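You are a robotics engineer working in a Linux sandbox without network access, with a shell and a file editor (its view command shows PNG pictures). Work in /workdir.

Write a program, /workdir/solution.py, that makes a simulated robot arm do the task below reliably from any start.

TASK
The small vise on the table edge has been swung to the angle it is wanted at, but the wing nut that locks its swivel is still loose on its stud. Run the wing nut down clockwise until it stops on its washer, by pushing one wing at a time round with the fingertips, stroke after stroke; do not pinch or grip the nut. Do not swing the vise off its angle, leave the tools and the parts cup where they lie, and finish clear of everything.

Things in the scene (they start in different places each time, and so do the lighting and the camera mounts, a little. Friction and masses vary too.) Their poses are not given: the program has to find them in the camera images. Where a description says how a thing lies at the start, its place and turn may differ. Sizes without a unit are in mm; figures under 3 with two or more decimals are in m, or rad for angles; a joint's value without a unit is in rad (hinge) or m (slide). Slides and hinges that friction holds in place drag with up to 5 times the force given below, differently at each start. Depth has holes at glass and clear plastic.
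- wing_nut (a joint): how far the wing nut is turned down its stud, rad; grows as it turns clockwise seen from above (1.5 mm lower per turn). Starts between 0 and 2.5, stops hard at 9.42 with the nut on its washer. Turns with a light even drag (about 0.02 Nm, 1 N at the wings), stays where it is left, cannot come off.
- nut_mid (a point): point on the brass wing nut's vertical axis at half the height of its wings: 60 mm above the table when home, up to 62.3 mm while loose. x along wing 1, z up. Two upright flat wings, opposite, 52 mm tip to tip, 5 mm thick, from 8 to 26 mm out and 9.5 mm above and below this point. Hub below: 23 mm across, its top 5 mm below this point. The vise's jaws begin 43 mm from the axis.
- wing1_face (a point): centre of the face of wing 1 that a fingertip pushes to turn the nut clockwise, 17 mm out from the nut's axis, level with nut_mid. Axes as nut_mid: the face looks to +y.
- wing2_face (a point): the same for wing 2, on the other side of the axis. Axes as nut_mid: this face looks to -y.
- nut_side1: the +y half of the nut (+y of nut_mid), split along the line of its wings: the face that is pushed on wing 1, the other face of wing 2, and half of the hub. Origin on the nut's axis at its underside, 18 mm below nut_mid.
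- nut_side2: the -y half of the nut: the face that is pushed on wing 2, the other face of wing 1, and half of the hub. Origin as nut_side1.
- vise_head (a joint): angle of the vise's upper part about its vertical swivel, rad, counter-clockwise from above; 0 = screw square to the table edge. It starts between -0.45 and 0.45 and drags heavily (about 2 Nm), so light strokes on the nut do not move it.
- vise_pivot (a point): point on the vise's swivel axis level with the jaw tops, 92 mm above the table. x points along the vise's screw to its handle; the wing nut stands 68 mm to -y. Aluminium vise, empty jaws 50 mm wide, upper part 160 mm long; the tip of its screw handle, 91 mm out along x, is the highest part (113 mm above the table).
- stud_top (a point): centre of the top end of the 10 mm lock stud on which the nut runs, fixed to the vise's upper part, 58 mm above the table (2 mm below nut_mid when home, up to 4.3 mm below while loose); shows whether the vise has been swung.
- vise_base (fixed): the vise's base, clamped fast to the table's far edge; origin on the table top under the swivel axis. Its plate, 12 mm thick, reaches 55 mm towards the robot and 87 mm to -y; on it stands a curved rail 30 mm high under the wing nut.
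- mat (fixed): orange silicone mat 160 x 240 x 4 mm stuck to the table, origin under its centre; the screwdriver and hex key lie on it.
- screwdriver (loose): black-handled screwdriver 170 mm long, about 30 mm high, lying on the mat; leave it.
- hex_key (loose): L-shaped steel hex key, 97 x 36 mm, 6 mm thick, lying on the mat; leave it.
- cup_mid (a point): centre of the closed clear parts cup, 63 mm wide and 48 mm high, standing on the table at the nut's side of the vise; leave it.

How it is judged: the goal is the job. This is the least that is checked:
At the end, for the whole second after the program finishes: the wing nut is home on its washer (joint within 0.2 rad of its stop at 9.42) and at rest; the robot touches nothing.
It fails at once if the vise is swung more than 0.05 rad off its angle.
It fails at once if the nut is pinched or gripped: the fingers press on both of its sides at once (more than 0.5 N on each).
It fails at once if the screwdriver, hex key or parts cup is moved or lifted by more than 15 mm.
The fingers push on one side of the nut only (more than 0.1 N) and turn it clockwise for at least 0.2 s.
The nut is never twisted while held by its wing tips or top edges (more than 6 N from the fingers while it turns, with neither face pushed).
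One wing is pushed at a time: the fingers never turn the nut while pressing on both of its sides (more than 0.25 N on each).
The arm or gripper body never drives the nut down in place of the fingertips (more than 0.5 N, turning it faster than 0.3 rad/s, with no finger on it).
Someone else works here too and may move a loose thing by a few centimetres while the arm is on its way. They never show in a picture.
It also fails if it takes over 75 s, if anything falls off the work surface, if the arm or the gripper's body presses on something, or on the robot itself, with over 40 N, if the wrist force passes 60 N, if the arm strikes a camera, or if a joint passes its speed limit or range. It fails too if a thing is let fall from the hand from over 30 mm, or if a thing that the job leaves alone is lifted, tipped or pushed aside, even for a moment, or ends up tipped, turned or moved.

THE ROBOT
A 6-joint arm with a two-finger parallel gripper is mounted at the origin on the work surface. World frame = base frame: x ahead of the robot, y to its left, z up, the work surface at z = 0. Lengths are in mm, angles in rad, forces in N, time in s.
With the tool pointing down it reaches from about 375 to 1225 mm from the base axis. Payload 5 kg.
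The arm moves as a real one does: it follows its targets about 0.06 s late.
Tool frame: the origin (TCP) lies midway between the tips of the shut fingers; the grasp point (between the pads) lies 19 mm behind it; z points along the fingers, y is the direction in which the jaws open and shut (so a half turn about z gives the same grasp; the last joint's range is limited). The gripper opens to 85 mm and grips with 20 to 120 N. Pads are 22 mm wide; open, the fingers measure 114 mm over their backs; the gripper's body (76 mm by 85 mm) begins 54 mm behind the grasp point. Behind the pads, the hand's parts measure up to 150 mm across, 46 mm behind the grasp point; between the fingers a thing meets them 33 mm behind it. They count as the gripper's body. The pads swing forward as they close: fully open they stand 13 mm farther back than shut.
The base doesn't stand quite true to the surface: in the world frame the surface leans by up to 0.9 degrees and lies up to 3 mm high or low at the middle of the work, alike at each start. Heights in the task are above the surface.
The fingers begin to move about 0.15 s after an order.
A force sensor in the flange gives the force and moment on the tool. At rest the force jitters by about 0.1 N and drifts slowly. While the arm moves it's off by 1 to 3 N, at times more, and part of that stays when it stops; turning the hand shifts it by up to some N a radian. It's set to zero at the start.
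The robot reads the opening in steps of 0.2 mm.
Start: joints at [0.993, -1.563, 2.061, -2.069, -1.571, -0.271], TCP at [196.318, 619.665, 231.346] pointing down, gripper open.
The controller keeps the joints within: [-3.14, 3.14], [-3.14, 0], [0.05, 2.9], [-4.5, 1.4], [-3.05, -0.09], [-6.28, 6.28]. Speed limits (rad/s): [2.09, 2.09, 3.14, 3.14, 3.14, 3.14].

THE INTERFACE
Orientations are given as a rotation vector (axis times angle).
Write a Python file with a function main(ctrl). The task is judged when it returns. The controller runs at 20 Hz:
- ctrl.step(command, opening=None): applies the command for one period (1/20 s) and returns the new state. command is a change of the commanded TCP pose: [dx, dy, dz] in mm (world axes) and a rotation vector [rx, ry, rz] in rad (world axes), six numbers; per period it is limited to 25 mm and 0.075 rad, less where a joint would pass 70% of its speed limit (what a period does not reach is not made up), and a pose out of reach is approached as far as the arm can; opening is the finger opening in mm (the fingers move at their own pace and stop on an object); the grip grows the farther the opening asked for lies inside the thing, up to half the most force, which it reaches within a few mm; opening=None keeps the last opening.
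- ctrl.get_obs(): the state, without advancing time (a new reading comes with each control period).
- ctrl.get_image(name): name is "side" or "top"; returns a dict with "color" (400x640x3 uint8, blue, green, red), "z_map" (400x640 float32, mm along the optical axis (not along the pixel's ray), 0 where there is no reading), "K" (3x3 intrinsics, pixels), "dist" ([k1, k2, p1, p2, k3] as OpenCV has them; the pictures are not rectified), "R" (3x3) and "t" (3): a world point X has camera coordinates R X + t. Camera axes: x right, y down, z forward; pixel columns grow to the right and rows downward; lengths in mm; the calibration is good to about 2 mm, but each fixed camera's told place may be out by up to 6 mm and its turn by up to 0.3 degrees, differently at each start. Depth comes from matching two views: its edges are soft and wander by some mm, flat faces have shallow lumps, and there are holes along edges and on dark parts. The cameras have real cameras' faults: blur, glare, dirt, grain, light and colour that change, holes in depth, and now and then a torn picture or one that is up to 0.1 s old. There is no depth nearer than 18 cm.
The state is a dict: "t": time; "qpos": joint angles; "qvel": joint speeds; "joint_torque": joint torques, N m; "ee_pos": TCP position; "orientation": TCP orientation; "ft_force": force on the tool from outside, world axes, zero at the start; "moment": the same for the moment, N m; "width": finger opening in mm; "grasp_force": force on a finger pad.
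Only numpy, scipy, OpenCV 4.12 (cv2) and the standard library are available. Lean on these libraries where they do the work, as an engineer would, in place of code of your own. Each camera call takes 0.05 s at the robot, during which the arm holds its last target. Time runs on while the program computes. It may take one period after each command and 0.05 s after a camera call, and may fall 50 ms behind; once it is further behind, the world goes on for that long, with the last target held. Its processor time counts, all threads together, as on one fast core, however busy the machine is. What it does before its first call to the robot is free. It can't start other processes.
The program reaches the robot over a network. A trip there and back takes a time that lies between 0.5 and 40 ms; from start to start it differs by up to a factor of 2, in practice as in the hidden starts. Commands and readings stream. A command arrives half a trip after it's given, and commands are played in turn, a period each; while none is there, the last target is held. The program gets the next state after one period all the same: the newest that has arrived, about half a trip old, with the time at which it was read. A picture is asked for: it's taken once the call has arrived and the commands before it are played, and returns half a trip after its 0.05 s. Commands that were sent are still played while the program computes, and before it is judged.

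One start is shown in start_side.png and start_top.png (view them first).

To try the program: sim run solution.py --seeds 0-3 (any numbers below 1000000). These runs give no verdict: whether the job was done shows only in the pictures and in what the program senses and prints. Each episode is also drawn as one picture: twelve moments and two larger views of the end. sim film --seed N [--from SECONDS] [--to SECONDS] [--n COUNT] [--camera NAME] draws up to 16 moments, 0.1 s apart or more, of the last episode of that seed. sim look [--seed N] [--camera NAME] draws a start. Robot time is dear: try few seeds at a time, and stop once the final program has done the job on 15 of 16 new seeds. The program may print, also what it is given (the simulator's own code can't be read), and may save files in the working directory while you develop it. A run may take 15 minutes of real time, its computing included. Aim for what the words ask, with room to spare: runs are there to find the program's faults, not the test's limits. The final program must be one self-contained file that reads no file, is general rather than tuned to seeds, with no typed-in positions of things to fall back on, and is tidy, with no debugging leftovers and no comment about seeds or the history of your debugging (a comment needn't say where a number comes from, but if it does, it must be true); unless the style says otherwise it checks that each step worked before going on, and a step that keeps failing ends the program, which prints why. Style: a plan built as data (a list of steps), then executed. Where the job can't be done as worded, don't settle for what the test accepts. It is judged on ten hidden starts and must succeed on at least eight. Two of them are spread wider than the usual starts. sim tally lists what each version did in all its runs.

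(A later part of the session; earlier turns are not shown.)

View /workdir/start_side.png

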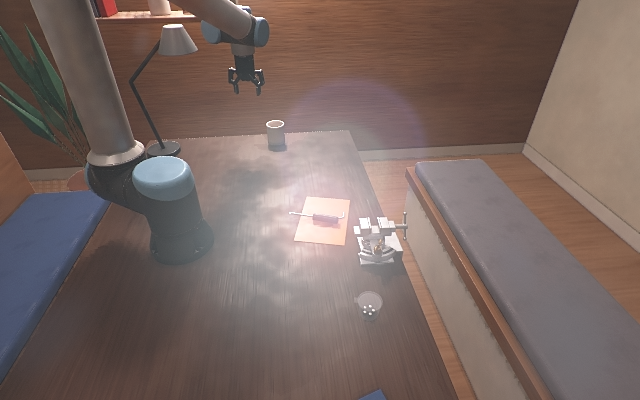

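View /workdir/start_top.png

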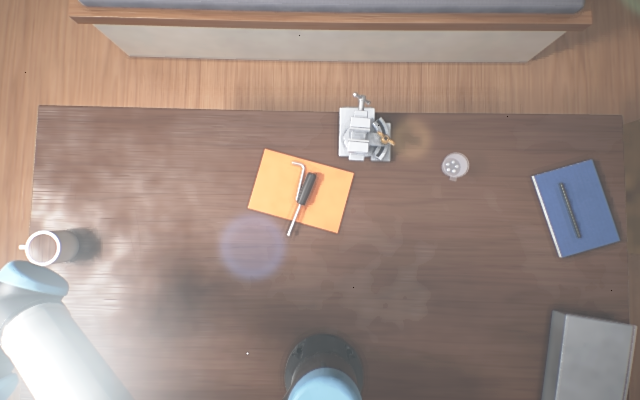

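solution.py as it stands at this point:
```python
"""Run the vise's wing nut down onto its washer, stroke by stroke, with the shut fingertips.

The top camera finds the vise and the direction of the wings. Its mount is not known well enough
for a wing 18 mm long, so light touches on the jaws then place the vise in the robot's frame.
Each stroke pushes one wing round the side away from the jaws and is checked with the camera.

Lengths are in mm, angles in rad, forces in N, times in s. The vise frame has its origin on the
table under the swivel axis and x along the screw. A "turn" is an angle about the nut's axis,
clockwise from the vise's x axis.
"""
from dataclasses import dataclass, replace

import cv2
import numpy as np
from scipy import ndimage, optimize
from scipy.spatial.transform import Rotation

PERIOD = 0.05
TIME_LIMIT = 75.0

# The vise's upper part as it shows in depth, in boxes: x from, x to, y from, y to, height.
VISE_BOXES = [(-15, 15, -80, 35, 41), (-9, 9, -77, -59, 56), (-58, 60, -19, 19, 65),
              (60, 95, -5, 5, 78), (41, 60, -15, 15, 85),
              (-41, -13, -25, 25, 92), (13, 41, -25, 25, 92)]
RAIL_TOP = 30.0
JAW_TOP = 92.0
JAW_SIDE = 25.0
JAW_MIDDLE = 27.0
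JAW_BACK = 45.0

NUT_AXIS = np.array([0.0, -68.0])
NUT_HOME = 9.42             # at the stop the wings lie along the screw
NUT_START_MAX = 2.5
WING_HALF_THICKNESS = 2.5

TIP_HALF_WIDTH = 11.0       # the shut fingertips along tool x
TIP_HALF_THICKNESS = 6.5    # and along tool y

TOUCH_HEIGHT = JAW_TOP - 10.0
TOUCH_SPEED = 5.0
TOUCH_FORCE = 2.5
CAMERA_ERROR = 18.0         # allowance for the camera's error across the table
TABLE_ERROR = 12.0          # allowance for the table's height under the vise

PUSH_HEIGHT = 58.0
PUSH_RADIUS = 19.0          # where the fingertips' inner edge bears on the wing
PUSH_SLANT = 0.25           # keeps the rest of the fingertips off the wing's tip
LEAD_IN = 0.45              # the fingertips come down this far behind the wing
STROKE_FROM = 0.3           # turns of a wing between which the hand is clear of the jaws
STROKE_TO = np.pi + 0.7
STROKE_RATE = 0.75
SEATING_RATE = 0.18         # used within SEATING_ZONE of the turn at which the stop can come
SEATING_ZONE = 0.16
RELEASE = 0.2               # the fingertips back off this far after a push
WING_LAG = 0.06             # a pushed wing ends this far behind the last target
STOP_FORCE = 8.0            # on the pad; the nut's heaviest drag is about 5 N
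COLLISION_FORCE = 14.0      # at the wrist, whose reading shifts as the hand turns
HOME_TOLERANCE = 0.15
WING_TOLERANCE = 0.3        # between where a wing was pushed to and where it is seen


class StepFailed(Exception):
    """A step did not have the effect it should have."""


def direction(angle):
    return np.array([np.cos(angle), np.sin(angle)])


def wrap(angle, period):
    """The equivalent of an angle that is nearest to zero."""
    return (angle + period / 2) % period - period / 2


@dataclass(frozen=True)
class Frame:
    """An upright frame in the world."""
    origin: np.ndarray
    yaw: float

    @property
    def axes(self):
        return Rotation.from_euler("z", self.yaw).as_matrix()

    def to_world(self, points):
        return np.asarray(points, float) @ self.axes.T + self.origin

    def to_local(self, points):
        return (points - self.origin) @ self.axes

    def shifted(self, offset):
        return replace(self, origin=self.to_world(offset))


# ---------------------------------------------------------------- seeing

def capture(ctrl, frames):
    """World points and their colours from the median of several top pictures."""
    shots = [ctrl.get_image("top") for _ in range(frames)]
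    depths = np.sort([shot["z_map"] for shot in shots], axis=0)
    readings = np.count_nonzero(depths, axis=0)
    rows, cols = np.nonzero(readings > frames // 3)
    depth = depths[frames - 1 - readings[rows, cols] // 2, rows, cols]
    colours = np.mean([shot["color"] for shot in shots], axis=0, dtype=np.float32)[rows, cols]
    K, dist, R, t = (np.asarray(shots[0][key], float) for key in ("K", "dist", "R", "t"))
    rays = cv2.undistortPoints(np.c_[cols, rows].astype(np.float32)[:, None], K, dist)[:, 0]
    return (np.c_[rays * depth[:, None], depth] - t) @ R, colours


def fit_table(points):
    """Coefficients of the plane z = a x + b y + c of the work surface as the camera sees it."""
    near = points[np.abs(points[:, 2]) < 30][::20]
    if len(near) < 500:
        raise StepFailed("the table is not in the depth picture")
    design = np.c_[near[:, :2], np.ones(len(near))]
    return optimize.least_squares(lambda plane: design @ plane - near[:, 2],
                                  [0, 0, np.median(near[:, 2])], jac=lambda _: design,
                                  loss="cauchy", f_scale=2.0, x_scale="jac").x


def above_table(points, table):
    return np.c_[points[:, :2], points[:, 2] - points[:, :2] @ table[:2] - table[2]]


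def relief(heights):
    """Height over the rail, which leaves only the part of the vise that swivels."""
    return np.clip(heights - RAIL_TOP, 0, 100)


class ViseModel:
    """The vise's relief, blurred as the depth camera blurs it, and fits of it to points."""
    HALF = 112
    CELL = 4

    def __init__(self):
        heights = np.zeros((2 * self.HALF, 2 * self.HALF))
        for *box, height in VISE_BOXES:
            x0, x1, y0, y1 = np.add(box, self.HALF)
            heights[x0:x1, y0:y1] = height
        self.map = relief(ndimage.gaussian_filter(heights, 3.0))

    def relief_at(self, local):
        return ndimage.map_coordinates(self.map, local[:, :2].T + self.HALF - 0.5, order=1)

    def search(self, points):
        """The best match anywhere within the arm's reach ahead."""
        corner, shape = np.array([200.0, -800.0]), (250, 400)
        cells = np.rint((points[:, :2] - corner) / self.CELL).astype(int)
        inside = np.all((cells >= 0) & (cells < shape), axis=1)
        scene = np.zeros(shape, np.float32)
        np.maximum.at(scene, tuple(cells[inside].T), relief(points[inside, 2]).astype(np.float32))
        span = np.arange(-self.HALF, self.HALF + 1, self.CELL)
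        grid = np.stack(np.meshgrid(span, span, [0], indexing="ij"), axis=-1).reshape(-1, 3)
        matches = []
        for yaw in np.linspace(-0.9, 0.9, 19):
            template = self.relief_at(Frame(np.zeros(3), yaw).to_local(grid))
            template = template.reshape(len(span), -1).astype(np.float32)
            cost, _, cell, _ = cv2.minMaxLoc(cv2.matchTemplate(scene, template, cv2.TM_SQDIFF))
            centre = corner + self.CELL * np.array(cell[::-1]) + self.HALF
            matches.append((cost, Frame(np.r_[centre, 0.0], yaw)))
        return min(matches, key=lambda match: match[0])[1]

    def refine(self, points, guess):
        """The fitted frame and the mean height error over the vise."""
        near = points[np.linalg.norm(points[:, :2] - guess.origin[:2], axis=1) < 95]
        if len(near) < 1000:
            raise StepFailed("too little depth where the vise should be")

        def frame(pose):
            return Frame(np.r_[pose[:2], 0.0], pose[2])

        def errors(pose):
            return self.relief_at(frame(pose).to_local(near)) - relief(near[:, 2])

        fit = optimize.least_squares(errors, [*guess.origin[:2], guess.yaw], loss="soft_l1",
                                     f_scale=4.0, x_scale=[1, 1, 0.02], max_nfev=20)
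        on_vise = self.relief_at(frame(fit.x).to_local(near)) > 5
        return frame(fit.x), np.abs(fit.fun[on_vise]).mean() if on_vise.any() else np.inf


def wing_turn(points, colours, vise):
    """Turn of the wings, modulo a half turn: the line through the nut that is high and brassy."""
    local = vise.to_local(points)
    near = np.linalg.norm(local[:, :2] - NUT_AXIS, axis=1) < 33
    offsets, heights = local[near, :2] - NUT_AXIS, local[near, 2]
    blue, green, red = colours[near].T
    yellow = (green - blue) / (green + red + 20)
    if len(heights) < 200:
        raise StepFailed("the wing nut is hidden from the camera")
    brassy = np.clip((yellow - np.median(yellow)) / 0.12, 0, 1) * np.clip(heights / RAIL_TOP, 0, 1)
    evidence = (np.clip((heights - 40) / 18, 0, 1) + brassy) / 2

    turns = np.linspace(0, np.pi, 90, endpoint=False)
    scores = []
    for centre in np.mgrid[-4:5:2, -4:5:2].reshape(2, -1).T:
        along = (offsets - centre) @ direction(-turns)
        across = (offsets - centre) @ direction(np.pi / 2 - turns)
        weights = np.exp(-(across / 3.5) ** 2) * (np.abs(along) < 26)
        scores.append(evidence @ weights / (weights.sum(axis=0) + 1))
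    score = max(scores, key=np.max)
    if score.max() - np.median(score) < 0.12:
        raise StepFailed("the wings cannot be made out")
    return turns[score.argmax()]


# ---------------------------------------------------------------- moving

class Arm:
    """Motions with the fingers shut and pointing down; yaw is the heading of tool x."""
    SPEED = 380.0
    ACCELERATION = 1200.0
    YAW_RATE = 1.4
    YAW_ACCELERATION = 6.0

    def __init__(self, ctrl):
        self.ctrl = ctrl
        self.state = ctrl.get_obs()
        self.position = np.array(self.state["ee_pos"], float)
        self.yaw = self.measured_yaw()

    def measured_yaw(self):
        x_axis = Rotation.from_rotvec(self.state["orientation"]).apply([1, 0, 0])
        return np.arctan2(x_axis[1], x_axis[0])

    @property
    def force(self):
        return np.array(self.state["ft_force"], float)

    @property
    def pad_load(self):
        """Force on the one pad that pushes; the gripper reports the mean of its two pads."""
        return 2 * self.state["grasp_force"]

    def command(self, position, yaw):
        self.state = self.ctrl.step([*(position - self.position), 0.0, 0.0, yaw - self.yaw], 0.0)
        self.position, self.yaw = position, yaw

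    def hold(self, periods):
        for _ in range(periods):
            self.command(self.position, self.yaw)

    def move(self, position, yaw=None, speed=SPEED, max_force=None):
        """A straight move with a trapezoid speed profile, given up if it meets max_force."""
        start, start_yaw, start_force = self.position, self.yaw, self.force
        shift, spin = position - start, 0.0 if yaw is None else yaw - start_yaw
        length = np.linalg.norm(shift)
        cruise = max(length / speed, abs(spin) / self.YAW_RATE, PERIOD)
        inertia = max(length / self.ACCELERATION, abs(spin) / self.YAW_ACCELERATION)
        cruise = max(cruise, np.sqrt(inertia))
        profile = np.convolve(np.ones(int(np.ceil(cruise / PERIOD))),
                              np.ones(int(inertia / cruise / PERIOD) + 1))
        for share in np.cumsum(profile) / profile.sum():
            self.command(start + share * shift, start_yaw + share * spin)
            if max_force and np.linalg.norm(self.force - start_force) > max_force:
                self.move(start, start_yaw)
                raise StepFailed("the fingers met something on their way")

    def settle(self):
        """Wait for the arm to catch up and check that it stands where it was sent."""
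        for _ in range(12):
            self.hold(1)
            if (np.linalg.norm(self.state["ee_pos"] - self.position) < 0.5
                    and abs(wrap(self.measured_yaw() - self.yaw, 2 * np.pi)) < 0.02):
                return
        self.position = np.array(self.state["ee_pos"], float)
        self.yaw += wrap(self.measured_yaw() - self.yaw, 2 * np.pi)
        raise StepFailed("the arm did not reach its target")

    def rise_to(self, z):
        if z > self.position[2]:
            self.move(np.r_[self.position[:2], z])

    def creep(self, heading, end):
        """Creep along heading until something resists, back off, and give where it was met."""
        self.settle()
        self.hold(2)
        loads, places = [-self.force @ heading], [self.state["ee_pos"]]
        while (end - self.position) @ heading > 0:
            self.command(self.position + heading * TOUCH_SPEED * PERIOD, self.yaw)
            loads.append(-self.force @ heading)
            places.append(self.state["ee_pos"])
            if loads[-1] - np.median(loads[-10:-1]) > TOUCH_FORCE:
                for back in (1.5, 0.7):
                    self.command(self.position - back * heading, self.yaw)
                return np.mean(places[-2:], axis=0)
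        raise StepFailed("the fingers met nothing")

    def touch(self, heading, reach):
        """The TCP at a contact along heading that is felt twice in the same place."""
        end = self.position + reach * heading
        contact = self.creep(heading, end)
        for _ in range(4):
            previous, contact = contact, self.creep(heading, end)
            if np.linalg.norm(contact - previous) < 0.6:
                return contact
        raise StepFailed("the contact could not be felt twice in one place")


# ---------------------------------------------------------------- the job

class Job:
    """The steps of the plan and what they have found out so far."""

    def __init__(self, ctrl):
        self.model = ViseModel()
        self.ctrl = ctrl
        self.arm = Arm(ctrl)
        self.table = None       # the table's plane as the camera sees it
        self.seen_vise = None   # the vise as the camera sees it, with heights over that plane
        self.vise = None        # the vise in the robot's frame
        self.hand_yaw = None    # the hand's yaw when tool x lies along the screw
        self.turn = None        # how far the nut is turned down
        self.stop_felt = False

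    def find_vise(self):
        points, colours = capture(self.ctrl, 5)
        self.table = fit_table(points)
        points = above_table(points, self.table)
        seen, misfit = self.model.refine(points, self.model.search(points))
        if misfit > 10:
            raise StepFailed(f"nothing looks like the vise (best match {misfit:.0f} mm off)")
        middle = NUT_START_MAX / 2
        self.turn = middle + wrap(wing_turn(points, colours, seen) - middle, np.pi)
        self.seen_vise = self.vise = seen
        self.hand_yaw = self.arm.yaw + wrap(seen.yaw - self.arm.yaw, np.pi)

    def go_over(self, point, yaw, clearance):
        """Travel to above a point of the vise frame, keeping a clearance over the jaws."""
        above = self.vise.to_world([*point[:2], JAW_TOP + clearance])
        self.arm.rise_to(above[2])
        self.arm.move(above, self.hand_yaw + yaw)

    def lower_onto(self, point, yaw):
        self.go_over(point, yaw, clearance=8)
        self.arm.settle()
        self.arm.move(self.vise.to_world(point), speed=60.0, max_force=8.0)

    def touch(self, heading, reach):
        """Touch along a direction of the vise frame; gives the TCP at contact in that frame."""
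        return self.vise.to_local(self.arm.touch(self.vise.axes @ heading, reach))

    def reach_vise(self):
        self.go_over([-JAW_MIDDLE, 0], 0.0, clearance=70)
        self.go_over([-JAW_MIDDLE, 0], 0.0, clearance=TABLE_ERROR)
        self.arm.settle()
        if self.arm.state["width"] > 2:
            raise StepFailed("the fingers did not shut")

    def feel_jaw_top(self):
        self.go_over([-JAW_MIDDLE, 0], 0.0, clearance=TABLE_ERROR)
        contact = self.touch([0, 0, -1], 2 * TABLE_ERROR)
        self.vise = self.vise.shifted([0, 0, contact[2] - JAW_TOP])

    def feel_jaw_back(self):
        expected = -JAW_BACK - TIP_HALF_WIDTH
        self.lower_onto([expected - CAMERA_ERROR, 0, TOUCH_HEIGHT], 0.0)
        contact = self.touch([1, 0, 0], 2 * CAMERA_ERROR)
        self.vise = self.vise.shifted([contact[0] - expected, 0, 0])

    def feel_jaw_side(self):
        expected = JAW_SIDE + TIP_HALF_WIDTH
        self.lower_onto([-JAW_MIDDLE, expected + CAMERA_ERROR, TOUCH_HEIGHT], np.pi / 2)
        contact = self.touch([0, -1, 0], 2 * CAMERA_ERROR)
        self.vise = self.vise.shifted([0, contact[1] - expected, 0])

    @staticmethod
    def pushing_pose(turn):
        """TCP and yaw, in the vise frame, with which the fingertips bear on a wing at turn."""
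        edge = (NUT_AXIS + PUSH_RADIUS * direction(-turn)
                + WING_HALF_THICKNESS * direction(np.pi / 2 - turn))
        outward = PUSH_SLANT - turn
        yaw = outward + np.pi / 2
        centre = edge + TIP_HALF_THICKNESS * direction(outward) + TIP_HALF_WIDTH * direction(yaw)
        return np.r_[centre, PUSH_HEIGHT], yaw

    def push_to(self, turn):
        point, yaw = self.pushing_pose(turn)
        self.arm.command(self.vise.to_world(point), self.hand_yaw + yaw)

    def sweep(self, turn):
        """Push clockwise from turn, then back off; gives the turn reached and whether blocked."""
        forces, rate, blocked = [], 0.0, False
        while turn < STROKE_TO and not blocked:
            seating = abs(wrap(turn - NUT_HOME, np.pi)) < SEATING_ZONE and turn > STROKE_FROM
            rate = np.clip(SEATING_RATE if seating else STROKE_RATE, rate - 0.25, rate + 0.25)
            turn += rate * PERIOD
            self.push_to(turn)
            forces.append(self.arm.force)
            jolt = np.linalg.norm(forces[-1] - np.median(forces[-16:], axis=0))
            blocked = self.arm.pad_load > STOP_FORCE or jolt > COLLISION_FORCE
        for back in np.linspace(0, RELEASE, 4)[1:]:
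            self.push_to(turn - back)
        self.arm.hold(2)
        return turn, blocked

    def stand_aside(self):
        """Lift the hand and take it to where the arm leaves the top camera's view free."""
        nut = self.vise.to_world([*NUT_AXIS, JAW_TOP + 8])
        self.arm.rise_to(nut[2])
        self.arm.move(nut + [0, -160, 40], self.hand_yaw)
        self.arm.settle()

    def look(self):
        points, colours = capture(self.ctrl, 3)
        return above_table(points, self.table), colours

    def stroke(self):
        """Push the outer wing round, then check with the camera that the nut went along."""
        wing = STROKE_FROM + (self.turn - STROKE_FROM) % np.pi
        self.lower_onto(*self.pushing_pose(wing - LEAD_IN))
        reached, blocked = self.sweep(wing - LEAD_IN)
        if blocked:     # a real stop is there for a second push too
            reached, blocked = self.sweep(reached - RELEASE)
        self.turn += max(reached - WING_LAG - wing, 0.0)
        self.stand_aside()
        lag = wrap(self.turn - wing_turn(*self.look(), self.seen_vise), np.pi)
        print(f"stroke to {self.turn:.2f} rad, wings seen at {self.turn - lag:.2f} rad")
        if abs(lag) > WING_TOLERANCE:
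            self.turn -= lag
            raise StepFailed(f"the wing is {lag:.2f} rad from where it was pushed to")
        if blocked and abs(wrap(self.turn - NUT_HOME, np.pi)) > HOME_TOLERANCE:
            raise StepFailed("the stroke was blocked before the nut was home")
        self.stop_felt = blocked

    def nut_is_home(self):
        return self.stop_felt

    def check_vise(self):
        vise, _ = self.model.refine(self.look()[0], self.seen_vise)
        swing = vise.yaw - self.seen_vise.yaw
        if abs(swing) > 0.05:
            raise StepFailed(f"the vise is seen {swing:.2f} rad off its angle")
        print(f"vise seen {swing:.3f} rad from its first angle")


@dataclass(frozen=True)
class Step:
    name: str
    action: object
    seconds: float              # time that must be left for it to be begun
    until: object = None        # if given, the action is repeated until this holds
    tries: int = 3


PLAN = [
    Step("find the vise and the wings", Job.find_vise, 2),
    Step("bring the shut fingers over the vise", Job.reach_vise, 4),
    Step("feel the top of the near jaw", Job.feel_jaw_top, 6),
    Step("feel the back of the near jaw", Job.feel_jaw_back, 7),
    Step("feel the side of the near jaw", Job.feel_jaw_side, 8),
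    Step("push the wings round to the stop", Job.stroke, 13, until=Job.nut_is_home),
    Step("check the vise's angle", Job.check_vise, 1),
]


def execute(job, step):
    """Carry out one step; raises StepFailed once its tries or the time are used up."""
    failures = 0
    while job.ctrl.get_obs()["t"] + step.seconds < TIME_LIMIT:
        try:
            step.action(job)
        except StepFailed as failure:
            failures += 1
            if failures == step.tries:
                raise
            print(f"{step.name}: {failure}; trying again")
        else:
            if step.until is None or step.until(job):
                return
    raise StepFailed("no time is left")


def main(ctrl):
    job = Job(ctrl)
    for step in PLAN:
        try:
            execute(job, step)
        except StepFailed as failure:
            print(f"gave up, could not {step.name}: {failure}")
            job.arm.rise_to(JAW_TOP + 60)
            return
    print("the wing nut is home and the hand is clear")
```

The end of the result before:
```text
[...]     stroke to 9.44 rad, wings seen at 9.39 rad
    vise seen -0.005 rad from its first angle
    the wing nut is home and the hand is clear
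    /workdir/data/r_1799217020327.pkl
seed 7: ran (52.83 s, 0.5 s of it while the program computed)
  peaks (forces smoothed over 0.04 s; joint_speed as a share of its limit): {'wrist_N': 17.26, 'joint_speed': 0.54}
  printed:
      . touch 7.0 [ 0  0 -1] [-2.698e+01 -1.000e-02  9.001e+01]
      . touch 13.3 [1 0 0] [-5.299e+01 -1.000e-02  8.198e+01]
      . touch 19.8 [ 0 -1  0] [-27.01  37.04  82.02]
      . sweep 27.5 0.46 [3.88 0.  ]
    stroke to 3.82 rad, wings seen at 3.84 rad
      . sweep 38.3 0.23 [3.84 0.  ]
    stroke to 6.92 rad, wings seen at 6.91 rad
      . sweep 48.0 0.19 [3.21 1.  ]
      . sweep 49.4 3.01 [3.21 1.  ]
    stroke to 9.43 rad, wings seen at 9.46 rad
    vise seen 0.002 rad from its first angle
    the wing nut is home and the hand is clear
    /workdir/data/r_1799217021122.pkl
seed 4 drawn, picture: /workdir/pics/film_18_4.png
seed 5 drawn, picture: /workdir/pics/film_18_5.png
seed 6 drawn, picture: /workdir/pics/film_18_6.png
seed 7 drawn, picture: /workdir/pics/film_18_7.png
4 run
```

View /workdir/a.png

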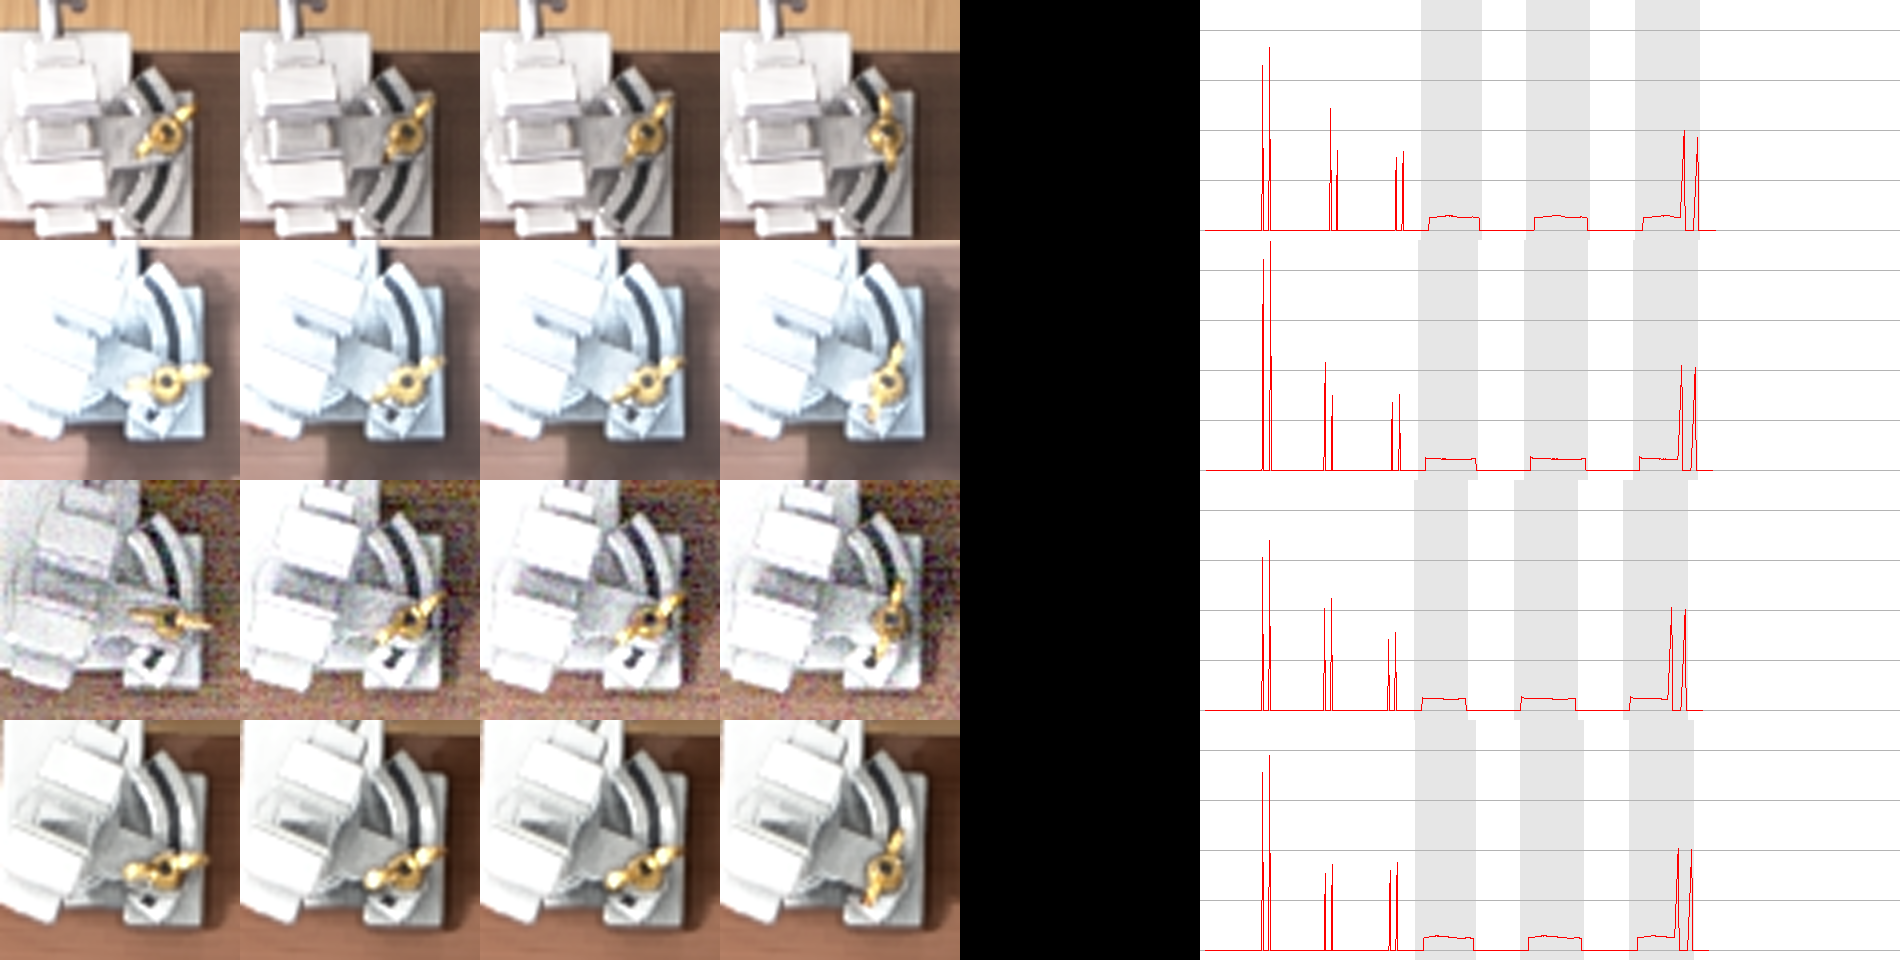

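```bash
cd /workdir; { sed -n '1,8p' ed.py; cat <<'E'
r("TOUCH_FORCE = 2.5\n","TOUCH_PAD_FORCE = 0.4\nTOUCH_WRIST_FORCE = 3.0\n")
r("            if loads[-1] - np.median(loads[-10:-1]) > TOUCH_FORCE:","            if (self.pad_load > TOUCH_PAD_FORCE\n                    or loads[-1] - np.median(loads[-10:-1]) > TOUCH_WRIST_FORCE):")
r("Force on the one pad that pushes; the gripper reports the mean of its two pads.","Force on the two pads together; the gripper reports their mean.")
r("misfit > 10","misfit > 13")
open('solution.py','w').write(s)
E
} > ed3.py; python3 ed3.py
cat > off2.py <<'E'
import pickle,glob,numpy as np
src=open('solution.py').read().replace("    return turns[score.argmax()]","    return turns[score.argmax()],score.max()-np.median(score)")
exec(src)
class C:
    def __init__(s,I):s.I=iter(I)
    def get_image(s,n):return next(s.I)[2]
M=ViseModel()
for f in sorted(glob.glob('data/r_*')+glob.glob('old/r_17992166*')):
    L,I,E=pickle.load(open(f,'rb'));p,c=capture(C(I),5);p=above_table(p,fit_table(p));v,m=M.refine(p,M.search(p))
    q=p.copy();q[np.linalg.norm(q[:,:2]-v.origin[:2],axis=1)<130,2]=0
    try: m2=M.refine(q,M.search(q))[1]
    except StepFailed: m2=-1
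    k=np.linalg.norm(v.to_local(p)[:,:2]-[27,0],axis=1)>22;v2,_=M.refine(p[k],M.search(p[k]))
    print('misfit %.1f no-vise %.1f'%(m,m2),np.round(wing_turn(p,c,v),2),'no colour',np.round(wing_turn(p,c*0,v),2),'jaw hole',np.round(v.to_local(v2.origin),1),round(v2.yaw-v.yaw,3))
E
python3 off2.py; cat solution.py | sed -n '1,70p;320,480p'
```

```text
misfit 5.4 no-vise 37.2 [0.91 0.37] no colour [0.91 0.19] jaw hole [0.4 0.  0. ] -0.0
misfit 6.1 no-vise 36.8 [0.87 0.3 ] no colour [0.87 0.19] jaw hole [0.4 0.  0. ] 0.001
misfit 4.6 no-vise 37.1 [1.36 0.32] no colour [1.36 0.16] jaw hole [0.3 0.  0. ] 0.0
misfit 6.2 no-vise 37.5 [0.91 0.33] no colour [0.98 0.19] jaw hole [0.4 0.  0. ] -0.0
misfit 6.3 no-vise 37.6 [1.75 0.32] no colour [1.75 0.15] jaw hole [0.1 0.1 0. ] 0.0
misfit 5.7 no-vise 37.3 [1.08 0.38] no colour [1.08 0.19] jaw hole [0.8 0.  0. ] -0.003
misfit 5.3 no-vise 19.8 [0.1  0.29] no colour [0.07 0.16] jaw hole [ 0.2 -0.1  0. ] -0.003
misfit 6.3 no-vise 37.4 [2.37 0.29] no colour [2.37 0.17] jaw hole [ 0.2 -0.   0. ] 0.0
"""Run the vise's wing nut down onto its washer, stroke by stroke, with the shut fingertips.

The top camera finds the vise and the direction of the wings. Its mount is not known well enough
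for a wing 18 mm long, so light touches on the jaws then place the vise in the robot's frame.
Each stroke pushes one wing round the side away from the jaws and is checked with the camera.

Lengths are in mm, angles in rad, forces in N, times in s. The vise frame has its origin on the
table under the swivel axis and x along the screw. A "turn" is an angle about the nut's axis,
clockwise from the vise's x axis.
"""
from dataclasses import dataclass, replace

import cv2
import numpy as np
from scipy import ndimage, optimize
from scipy.spatial.transform import Rotation

PERIOD = 0.05
TIME_LIMIT = 75.0

# The vise's upper part as it shows in depth, in boxes: x from, x to, y from, y to, height.
VISE_BOXES = [(-15, 15, -80, 35, 41), (-9, 9, -77, -59, 56), (-58, 60, -19, 19, 65),
              (60, 95, -5, 5, 78), (41, 60, -15, 15, 85),
              (-41, -13, -25, 25, 92), (13, 41, -25, 25, 92)]
RAIL_TOP = 30.0
JAW_TOP = 92.0
JAW_SIDE = 25.0
JAW_MIDDLE = 27.0
JAW_BACK = 45.0

NUT_AXIS = np.array([0.0, -68.0])
NUT_HOME = 9.42             # at the stop the wings lie along the screw
NUT_START_MAX = 2.5
WING_HALF_THICKNESS = 2.5

TIP_HALF_WIDTH = 11.0       # the shut fingertips along tool x
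TIP_HALF_THICKNESS = 6.5    # and along tool y

TOUCH_HEIGHT = JAW_TOP - 10.0
TOUCH_SPEED = 5.0
TOUCH_PAD_FORCE = 0.4
TOUCH_WRIST_FORCE = 3.0
CAMERA_ERROR = 18.0         # allowance for the camera's error across the table
TABLE_ERROR = 12.0          # allowance for the table's height under the vise

PUSH_HEIGHT = 58.0
PUSH_RADIUS = 19.0          # where the fingertips' inner edge bears on the wing
PUSH_SLANT = 0.25           # keeps the rest of the fingertips off the wing's tip
LEAD_IN = 0.45              # the fingertips come down this far behind the wing
STROKE_FROM = 0.3           # turns of a wing between which the hand is clear of the jaws
STROKE_TO = np.pi + 0.7
STROKE_RATE = 0.75
SEATING_RATE = 0.18         # used within SEATING_ZONE of the turn at which the stop can come
SEATING_ZONE = 0.16
RELEASE = 0.2               # the fingertips back off this far after a push
WING_LAG = 0.06             # a pushed wing ends this far behind the last target
STOP_FORCE = 8.0            # on the pad; the nut's heaviest drag is about 5 N
COLLISION_FORCE = 14.0      # at the wrist, whose reading shifts as the hand turns
HOME_TOLERANCE = 0.15
WING_TOLERANCE = 0.3        # between where a wing was pushed to and where it is seen


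class StepFailed(Exception):
    """A step did not have the effect it should have."""


def direction(angle):
    return np.array([np.cos(angle), np.sin(angle)])


        points = above_table(points, self.table)
        seen, misfit = self.model.refine(points, self.model.search(points))
        if misfit > 13:
            raise StepFailed(f"nothing looks like the vise (best match {misfit:.0f} mm off)")
        middle = NUT_START_MAX / 2
        self.turn = middle + wrap(wing_turn(points, colours, seen) - middle, np.pi)
        self.seen_vise = self.vise = seen
        self.hand_yaw = self.arm.yaw + wrap(seen.yaw - self.arm.yaw, np.pi)

    def go_over(self, point, yaw, clearance):
        """Travel to above a point of the vise frame, keeping a clearance over the jaws."""
        above = self.vise.to_world([*point[:2], JAW_TOP + clearance])
        self.arm.rise_to(above[2])
        self.arm.move(above, self.hand_yaw + yaw)

    def lower_onto(self, point, yaw):
        self.go_over(point, yaw, clearance=8)
        self.arm.settle()
        self.arm.move(self.vise.to_world(point), speed=60.0, max_force=8.0)

    def touch(self, heading, reach):
        """Touch along a direction of the vise frame; gives the TCP at contact in that frame."""
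        return self.vise.to_local(self.arm.touch(self.vise.axes @ heading, reach))

    def reach_vise(self):
        self.go_over([-JAW_MIDDLE, 0], 0.0, clearance=70)
        self.go_over([-JAW_MIDDLE, 0], 0.0, clearance=TABLE_ERROR)
        self.arm.settle()
        if self.arm.state["width"] > 2:
            raise StepFailed("the fingers did not shut")

    def feel_jaw_top(self):
        self.go_over([-JAW_MIDDLE, 0], 0.0, clearance=TABLE_ERROR)
        contact = self.touch([0, 0, -1], 2 * TABLE_ERROR)
        self.vise = self.vise.shifted([0, 0, contact[2] - JAW_TOP])

    def feel_jaw_back(self):
        expected = -JAW_BACK - TIP_HALF_WIDTH
        self.lower_onto([expected - CAMERA_ERROR, 0, TOUCH_HEIGHT], 0.0)
        contact = self.touch([1, 0, 0], 2 * CAMERA_ERROR)
        self.vise = self.vise.shifted([contact[0] - expected, 0, 0])

    def feel_jaw_side(self):
        expected = JAW_SIDE + TIP_HALF_WIDTH
        self.lower_onto([-JAW_MIDDLE, expected + CAMERA_ERROR, TOUCH_HEIGHT], np.pi / 2)
        contact = self.touch([0, -1, 0], 2 * CAMERA_ERROR)
        self.vise = self.vise.shifted([0, contact[1] - expected, 0])

    @staticmethod
    def pushing_pose(turn):
        """TCP and yaw, in the vise frame, with which the fingertips bear on a wing at turn."""
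        edge = (NUT_AXIS + PUSH_RADIUS * direction(-turn)
                + WING_HALF_THICKNESS * direction(np.pi / 2 - turn))
        outward = PUSH_SLANT - turn
        yaw = outward + np.pi / 2
        centre = edge + TIP_HALF_THICKNESS * direction(outward) + TIP_HALF_WIDTH * direction(yaw)
        return np.r_[centre, PUSH_HEIGHT], yaw

    def push_to(self, turn):
        point, yaw = self.pushing_pose(turn)
        self.arm.command(self.vise.to_world(point), self.hand_yaw + yaw)

    def sweep(self, turn):
        """Push clockwise from turn, then back off; gives the turn reached and whether blocked."""
        forces, rate, blocked = [], 0.0, False
        while turn < STROKE_TO and not blocked:
            seating = abs(wrap(turn - NUT_HOME, np.pi)) < SEATING_ZONE and turn > STROKE_FROM
            rate = np.clip(SEATING_RATE if seating else STROKE_RATE, rate - 0.25, rate + 0.25)
            turn += rate * PERIOD
            self.push_to(turn)
            forces.append(self.arm.force)
            jolt = np.linalg.norm(forces[-1] - np.median(forces[-16:], axis=0))
            blocked = self.arm.pad_load > STOP_FORCE or jolt > COLLISION_FORCE
        for back in np.linspace(0, RELEASE, 4)[1:]:
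            self.push_to(turn - back)
        self.arm.hold(2)
        return turn, blocked

    def stand_aside(self):
        """Lift the hand and take it to where the arm leaves the top camera's view free."""
        nut = self.vise.to_world([*NUT_AXIS, JAW_TOP + 8])
        self.arm.rise_to(nut[2])
        self.arm.move(nut + [0, -160, 40], self.hand_yaw)
        self.arm.settle()

    def look(self):
        points, colours = capture(self.ctrl, 3)
        return above_table(points, self.table), colours

    def stroke(self):
        """Push the outer wing round, then check with the camera that the nut went along."""
        wing = STROKE_FROM + (self.turn - STROKE_FROM) % np.pi
        self.lower_onto(*self.pushing_pose(wing - LEAD_IN))
        reached, blocked = self.sweep(wing - LEAD_IN)
        if blocked:     # a real stop is there for a second push too
            reached, blocked = self.sweep(reached - RELEASE)
        self.turn += max(reached - WING_LAG - wing, 0.0)
        self.stand_aside()
        lag = wrap(self.turn - wing_turn(*self.look(), self.seen_vise), np.pi)
        print(f"stroke to {self.turn:.2f} rad, wings seen at {self.turn - lag:.2f} rad")
        if abs(lag) > WING_TOLERANCE:
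            self.turn -= lag
            raise StepFailed(f"the wing is {lag:.2f} rad from where it was pushed to")
        if blocked and abs(wrap(self.turn - NUT_HOME, np.pi)) > HOME_TOLERANCE:
            raise StepFailed("the stroke was blocked before the nut was home")
        self.stop_felt = blocked

    def nut_is_home(self):
        return self.stop_felt

    def check_vise(self):
        vise, _ = self.model.refine(self.look()[0], self.seen_vise)
        swing = vise.yaw - self.seen_vise.yaw
        if abs(swing) > 0.05:
            raise StepFailed(f"the vise is seen {swing:.2f} rad off its angle")
        print(f"vise seen {swing:.3f} rad from its first angle")


@dataclass(frozen=True)
class Step:
    name: str
    action: object
    seconds: float              # time that must be left for it to be begun
    until: object = None        # if given, the action is repeated until this holds
    tries: int = 3


PLAN = [
    Step("find the vise and the wings", Job.find_vise, 2),
    Step("bring the shut fingers over the vise", Job.reach_vise, 4),
    Step("feel the top of the near jaw", Job.feel_jaw_top, 6),
    Step("feel the back of the near jaw", Job.feel_jaw_back, 7),
    Step("feel the side of the near jaw", Job.feel_jaw_side, 8),
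    Step("push the wings round to the stop", Job.stroke, 13, until=Job.nut_is_home),
    Step("check the vise's angle", Job.check_vise, 1),
]


def execute(job, step):
    """Carry out one step; raises StepFailed once its tries or the time are used up."""
    failures = 0
    while job.ctrl.get_obs()["t"] + step.seconds < TIME_LIMIT:
        try:
            step.action(job)
        except StepFailed as failure:
            failures += 1
            if failures == step.tries:
                raise
            print(f"{step.name}: {failure}; trying again")
        else:
            if step.until is None or step.until(job):
                return
    raise StepFailed("no time is left")


def main(ctrl):
    job = Job(ctrl)
    for step in PLAN:
        try:
            execute(job, step)
        except StepFailed as failure:
```

```bash
cd /workdir; sed -i 's/^STOP_FORCE = 8.0/STOP_FORCE = 9.0/; s/np.median(score) < 0.12/np.median(score) < 0.1/' solution.py; sim run solution.py --seeds 100-107
```

```text
seed 100: ran (52.3 s, 0.16 s of it while the program computed)
  peaks (forces smoothed over 0.04 s; joint_speed as a share of its limit): {'wrist_N': 15.94, 'joint_speed': 0.5}
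  printed:
    stroke to 3.78 rad, wings seen at 3.87 rad
    stroke to 6.93 rad, wings seen at 6.98 rad
    stroke to 9.45 rad, wings seen at 9.46 rad
    vise seen 0.004 rad from its first angle
    the wing nut is home and the hand is clear
seed 101: ran (50.66 s, 0.14 s of it while the program computed)
  peaks (forces smoothed over 0.04 s; joint_speed as a share of its limit): {'wrist_N': 11.15, 'joint_speed': 0.5}
  printed:
    stroke to 3.79 rad, wings seen at 3.84 rad
    stroke to 6.93 rad, wings seen at 6.95 rad
    stroke to 9.46 rad, wings seen at 9.49 rad
    vise seen 0.006 rad from its first angle
    the wing nut is home and the hand is clear
seed 102: ran (52.13 s, 0.17 s of it while the program computed)
  peaks (forces smoothed over 0.04 s; joint_speed as a share of its limit): {'wrist_N': 15.06, 'joint_speed': 0.5}
  printed:
    stroke to 3.79 rad, wings seen at 3.87 rad
    stroke to 6.93 rad, wings seen at 6.98 rad
    stroke to 9.45 rad, wings seen at 9.42 rad
    vise seen -0.001 rad from its first angle
    the wing nut is home and the hand is clear
seed 103: ran (62.51 s, 0.18 s of it while the program computed)
  peaks (forces smoothed over 0.04 s; joint_speed as a share of its limit): {'wrist_N': 11.85, 'joint_speed': 0.49}
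  printed:
    stroke to 0.64 rad, wings seen at 0.70 rad
    stroke to 3.79 rad, wings seen at 3.84 rad
    stroke to 6.93 rad, wings seen at 7.02 rad
    stroke to 9.46 rad, wings seen at 9.46 rad
    vise seen -0.005 rad from its first angle
    the wing nut is home and the hand is clear
seed 104: ran (53.59 s, 0.17 s of it while the program computed)
  peaks (forces smoothed over 0.04 s; joint_speed as a share of its limit): {'wrist_N': 16.12, 'joint_speed': 0.5}
  printed:
    stroke to 3.82 rad, wings seen at 3.84 rad
    stroke to 6.92 rad, wings seen at 6.98 rad
    stroke to 9.45 rad, wings seen at 9.46 rad
    vise seen -0.006 rad from its first angle
    the wing nut is home and the hand is clear
seed 105: ran (52.55 s, 0.21 s of it while the program computed)
  peaks (forces smoothed over 0.04 s; joint_speed as a share of its limit): {'wrist_N': 15.52, 'joint_speed': 0.49}
  printed:
    stroke to 3.79 rad, wings seen at 3.87 rad
    stroke to 6.93 rad, wings seen at 6.98 rad
    stroke to 9.44 rad, wings seen at 9.42 rad
    vise seen 0.008 rad from its first angle
    the wing nut is home and the hand is clear
seed 106: ran (53.06 s, 0.14 s of it while the program computed)
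  peaks (forces smoothed over 0.04 s; joint_speed as a share of its limit): {'wrist_N': 15.72, 'joint_speed': 0.49}
  printed:
    stroke to 3.78 rad, wings seen at 3.94 rad
    stroke to 6.93 rad, wings seen at 7.09 rad
    stroke to 9.46 rad, wings seen at 9.49 rad
    vise seen 0.011 rad from its first angle
    the wing nut is home and the hand is clear
seed 107: ran (60.58 s, 0.12 s of it while the program computed)
  peaks (forces smoothed over 0.04 s; joint_speed as a share of its limit): {'wrist_N': 17.04, 'joint_speed': 0.49}
  printed:
    stroke to 0.64 rad, wings seen at 0.70 rad
    stroke to 3.79 rad, wings seen at 3.84 rad
    stroke to 6.92 rad, wings seen at 6.98 rad
    stroke to 9.44 rad, wings seen at 9.46 rad
    vise seen -0.007 rad from its first angle
    the wing nut is home and the hand is clear
seed 100 drawn, picture: /workdir/pics/film_26_100.png
seed 101 drawn, picture: /workdir/pics/film_26_101.png
seed 102 drawn, picture: /workdir/pics/film_26_102.png
seed 103 drawn, picture: /workdir/pics/film_26_103.png
seed 104 drawn, picture: /workdir/pics/film_26_104.png
seed 105 drawn, picture: /workdir/pics/film_26_105.png
seed 106 drawn, picture: /workdir/pics/film_26_106.png
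seed 107 drawn, picture: /workdir/pics/film_26_107.png
8 run
```

```bash
cd /workdir; sim run solution.py --seeds 108-115; sim tally
```

View /workdir/pics/film_26_106.png

```text
seed 108: ran (60.35 s, 0.13 s of it while the program computed)
  peaks (forces smoothed over 0.04 s; joint_speed as a share of its limit): {'wrist_N': 15.06, 'joint_speed': 0.5}
  printed:
    stroke to 0.64 rad, wings seen at 0.70 rad
    stroke to 3.79 rad, wings seen at 3.80 rad
    stroke to 6.92 rad, wings seen at 6.98 rad
    stroke to 9.44 rad, wings seen at 9.42 rad
    vise seen -0.004 rad from its first angle
    the wing nut is home and the hand is clear
seed 109: ran (52.05 s, 0.1 s of it while the program computed)
  peaks (forces smoothed over 0.04 s; joint_speed as a share of its limit): {'wrist_N': 15.99, 'joint_speed': 0.5}
  printed:
    stroke to 3.79 rad, wings seen at 3.74 rad
    stroke to 6.93 rad, wings seen at 6.91 rad
    stroke to 9.45 rad, wings seen at 9.42 rad
    vise seen 0.002 rad from its first angle
    the wing nut is home and the hand is clear
seed 110: ran (52.22 s, 0.12 s of it while the program computed)
  peaks (forces smoothed over 0.04 s; joint_speed as a share of its limit): {'wrist_N': 15.36, 'joint_speed': 0.52}
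  printed:
    stroke to 3.78 rad, wings seen at 3.94 rad
    stroke to 6.93 rad, wings seen at 7.09 rad
    stroke to 9.42 rad, wings seen at 9.53 rad
    vise seen 0.004 rad from its first angle
    the wing nut is home and the hand is clear
seed 111: ran (51.71 s, 0.17 s of it while the program computed)
  peaks (forces smoothed over 0.04 s; joint_speed as a share of its limit): {'wrist_N': 11.94, 'joint_speed': 0.49}
  printed:
    stroke to 3.79 rad, wings seen at 3.87 rad
    stroke to 6.96 rad, wings seen at 7.09 rad
    stroke to 9.45 rad, wings seen at 9.53 rad
    vise seen 0.004 rad from its first angle
    the wing nut is home and the hand is clear
seed 112: ran (54.02 s, 0.12 s of it while the program computed)
  peaks (forces smoothed over 0.04 s; joint_speed as a share of its limit): {'wrist_N': 16.34, 'joint_speed': 0.54}
  printed:
    stroke to 3.79 rad, wings seen at 3.84 rad
    stroke to 6.93 rad, wings seen at 6.95 rad
    stroke to 9.43 rad, wings seen at 9.39 rad
    vise seen -0.018 rad from its first angle
    the wing nut is home and the hand is clear
seed 113: ran (50.69 s, 0.12 s of it while the program computed)
  peaks (forces smoothed over 0.04 s; joint_speed as a share of its limit): {'wrist_N': 16.37, 'joint_speed': 0.48}
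  printed:
    stroke to 3.79 rad, wings seen at 3.87 rad
    stroke to 6.93 rad, wings seen at 7.09 rad
    stroke to 9.44 rad, wings seen at 9.46 rad
    vise seen -0.003 rad from its first angle
    the wing nut is home and the hand is clear
seed 114: ran (51.63 s, 0.18 s of it while the program computed)
  peaks (forces smoothed over 0.04 s; joint_speed as a share of its limit): {'wrist_N': 11.35, 'joint_speed': 0.49}
  printed:
    stroke to 3.78 rad, wings seen at 3.91 rad
    stroke to 6.93 rad, wings seen at 7.05 rad
    stroke to 9.45 rad, wings seen at 9.46 rad
    vise seen -0.008 rad from its first angle
    the wing nut is home and the hand is clear
seed 115: ran (53.22 s, 0.14 s of it while the program computed)
  peaks (forces smoothed over 0.04 s; joint_speed as a share of its limit): {'wrist_N': 12.05, 'joint_speed': 0.56}
  printed:
    stroke to 3.79 rad, wings seen at 3.87 rad
    stroke to 6.96 rad, wings seen at 6.98 rad
    stroke to 9.42 rad, wings seen at 9.46 rad
    vise seen -0.002 rad from its first angle
    the wing nut is home and the hand is clear
seed 108 drawn, picture: /workdir/pics/film_34_108.png
seed 109 drawn, picture: /workdir/pics/film_34_109.png
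seed 110 drawn, picture: /workdir/pics/film_34_110.png
seed 111 drawn, picture: /workdir/pics/film_34_111.png
seed 112 drawn, picture: /workdir/pics/film_34_112.png
seed 113 drawn, picture: /workdir/pics/film_34_113.png
seed 114 drawn, picture: /workdir/pics/film_34_114.png
seed 115 drawn, picture: /workdir/pics/film_34_115.png
8 run
version 1, grab.py: 6 runs, on seeds 0-5; peak wrist force 0 N, highest fall 0 mm, largest shift of a thing to be left alone 0 mm
version 2, dev.py: 1 runs, on seeds 2; peak wrist force 18 N, highest fall 0 mm, largest shift of a thing to be left alone 0 mm
version 3, dev.py: 1 runs, on seeds 3; peak wrist force 10 N, highest fall 0 mm, largest shift of a thing to be left alone 0 mm
version 4, dev.py: 4 runs, on seeds 0-3; peak wrist force 18 N, highest fall 0 mm, largest shift of a thing to be left alone 0 mm
version 5, dev.py: 2 runs, on seeds 0-1; peak wrist force 18 N, highest fall 0 mm, largest shift of a thing to be left alone 0 mm
version 6, dev.py: 4 runs, on seeds 4-7; peak wrist force 21 N, highest fall 0 mm, largest shift of a thing to be left alone 0 mm
version 7, solution.py as it stands: 16 runs, on seeds 100-115; peak wrist force 17 N, highest fall 0 mm, largest shift of a thing to be left alone 0 mm
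```

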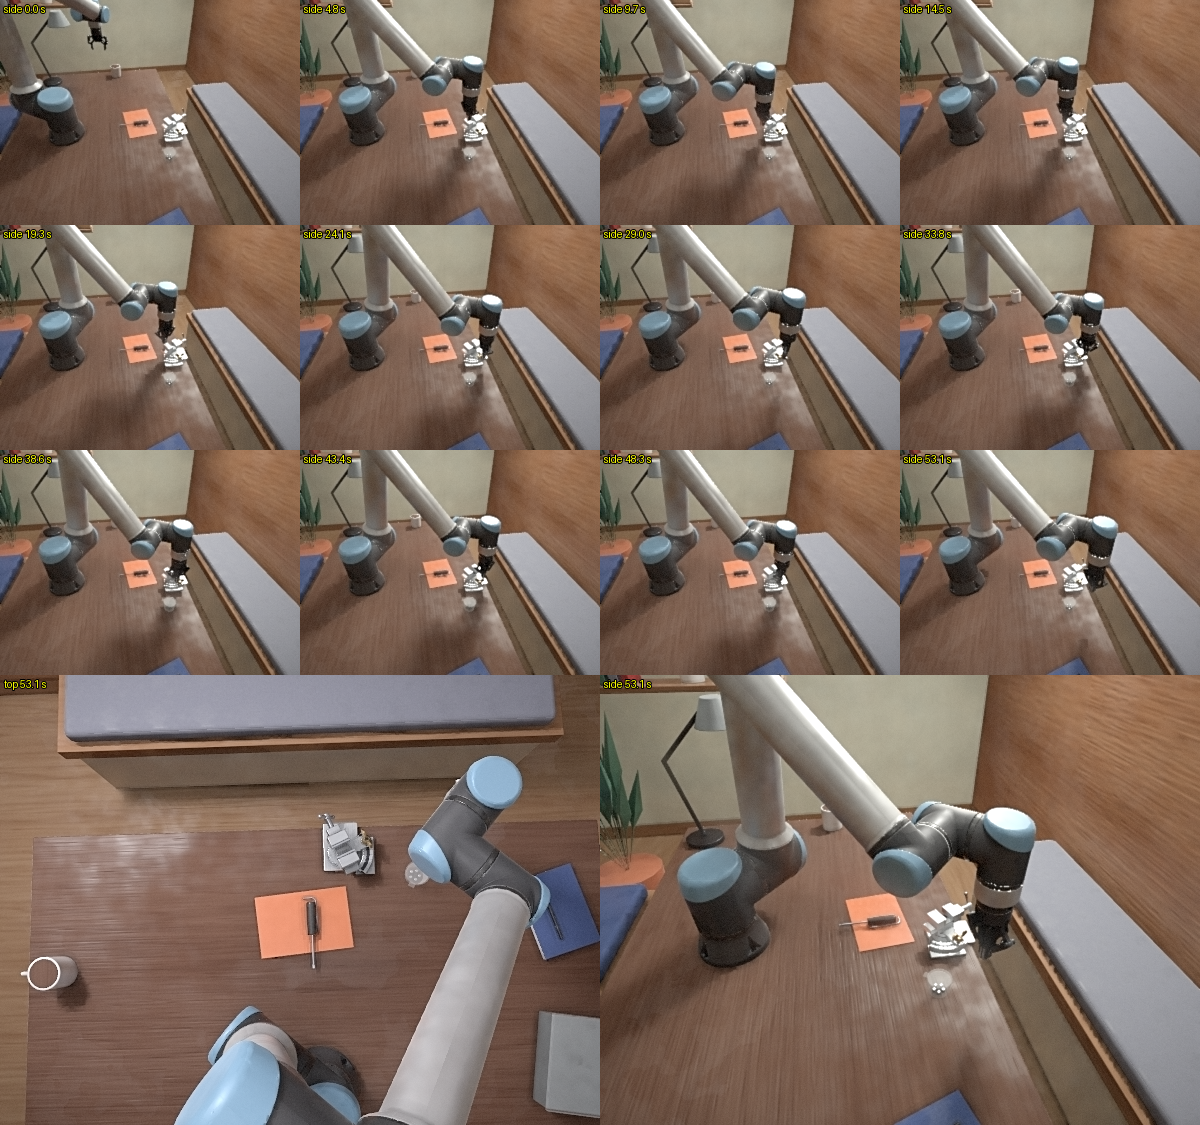

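```bash
cd /workdir; rm -rf data old __pycache__ a.png b.png an.py dev.py ed.py ed2.py ed3.py grab.py logger.py measure.py off.py off2.py pl.py rev.py v1.py v2.py; ls; grep -niE 'seed|open\(|pickle' solution.py; sim tally | tail -1
```

```text
pics
solution.py
start_side.png
start_top.png
version 7, solution.py as it stands: 16 runs, on seeds 100-115; peak wrist force 17 N, highest fall 0 mm, largest shift of a thing to be left alone 0 mm
```

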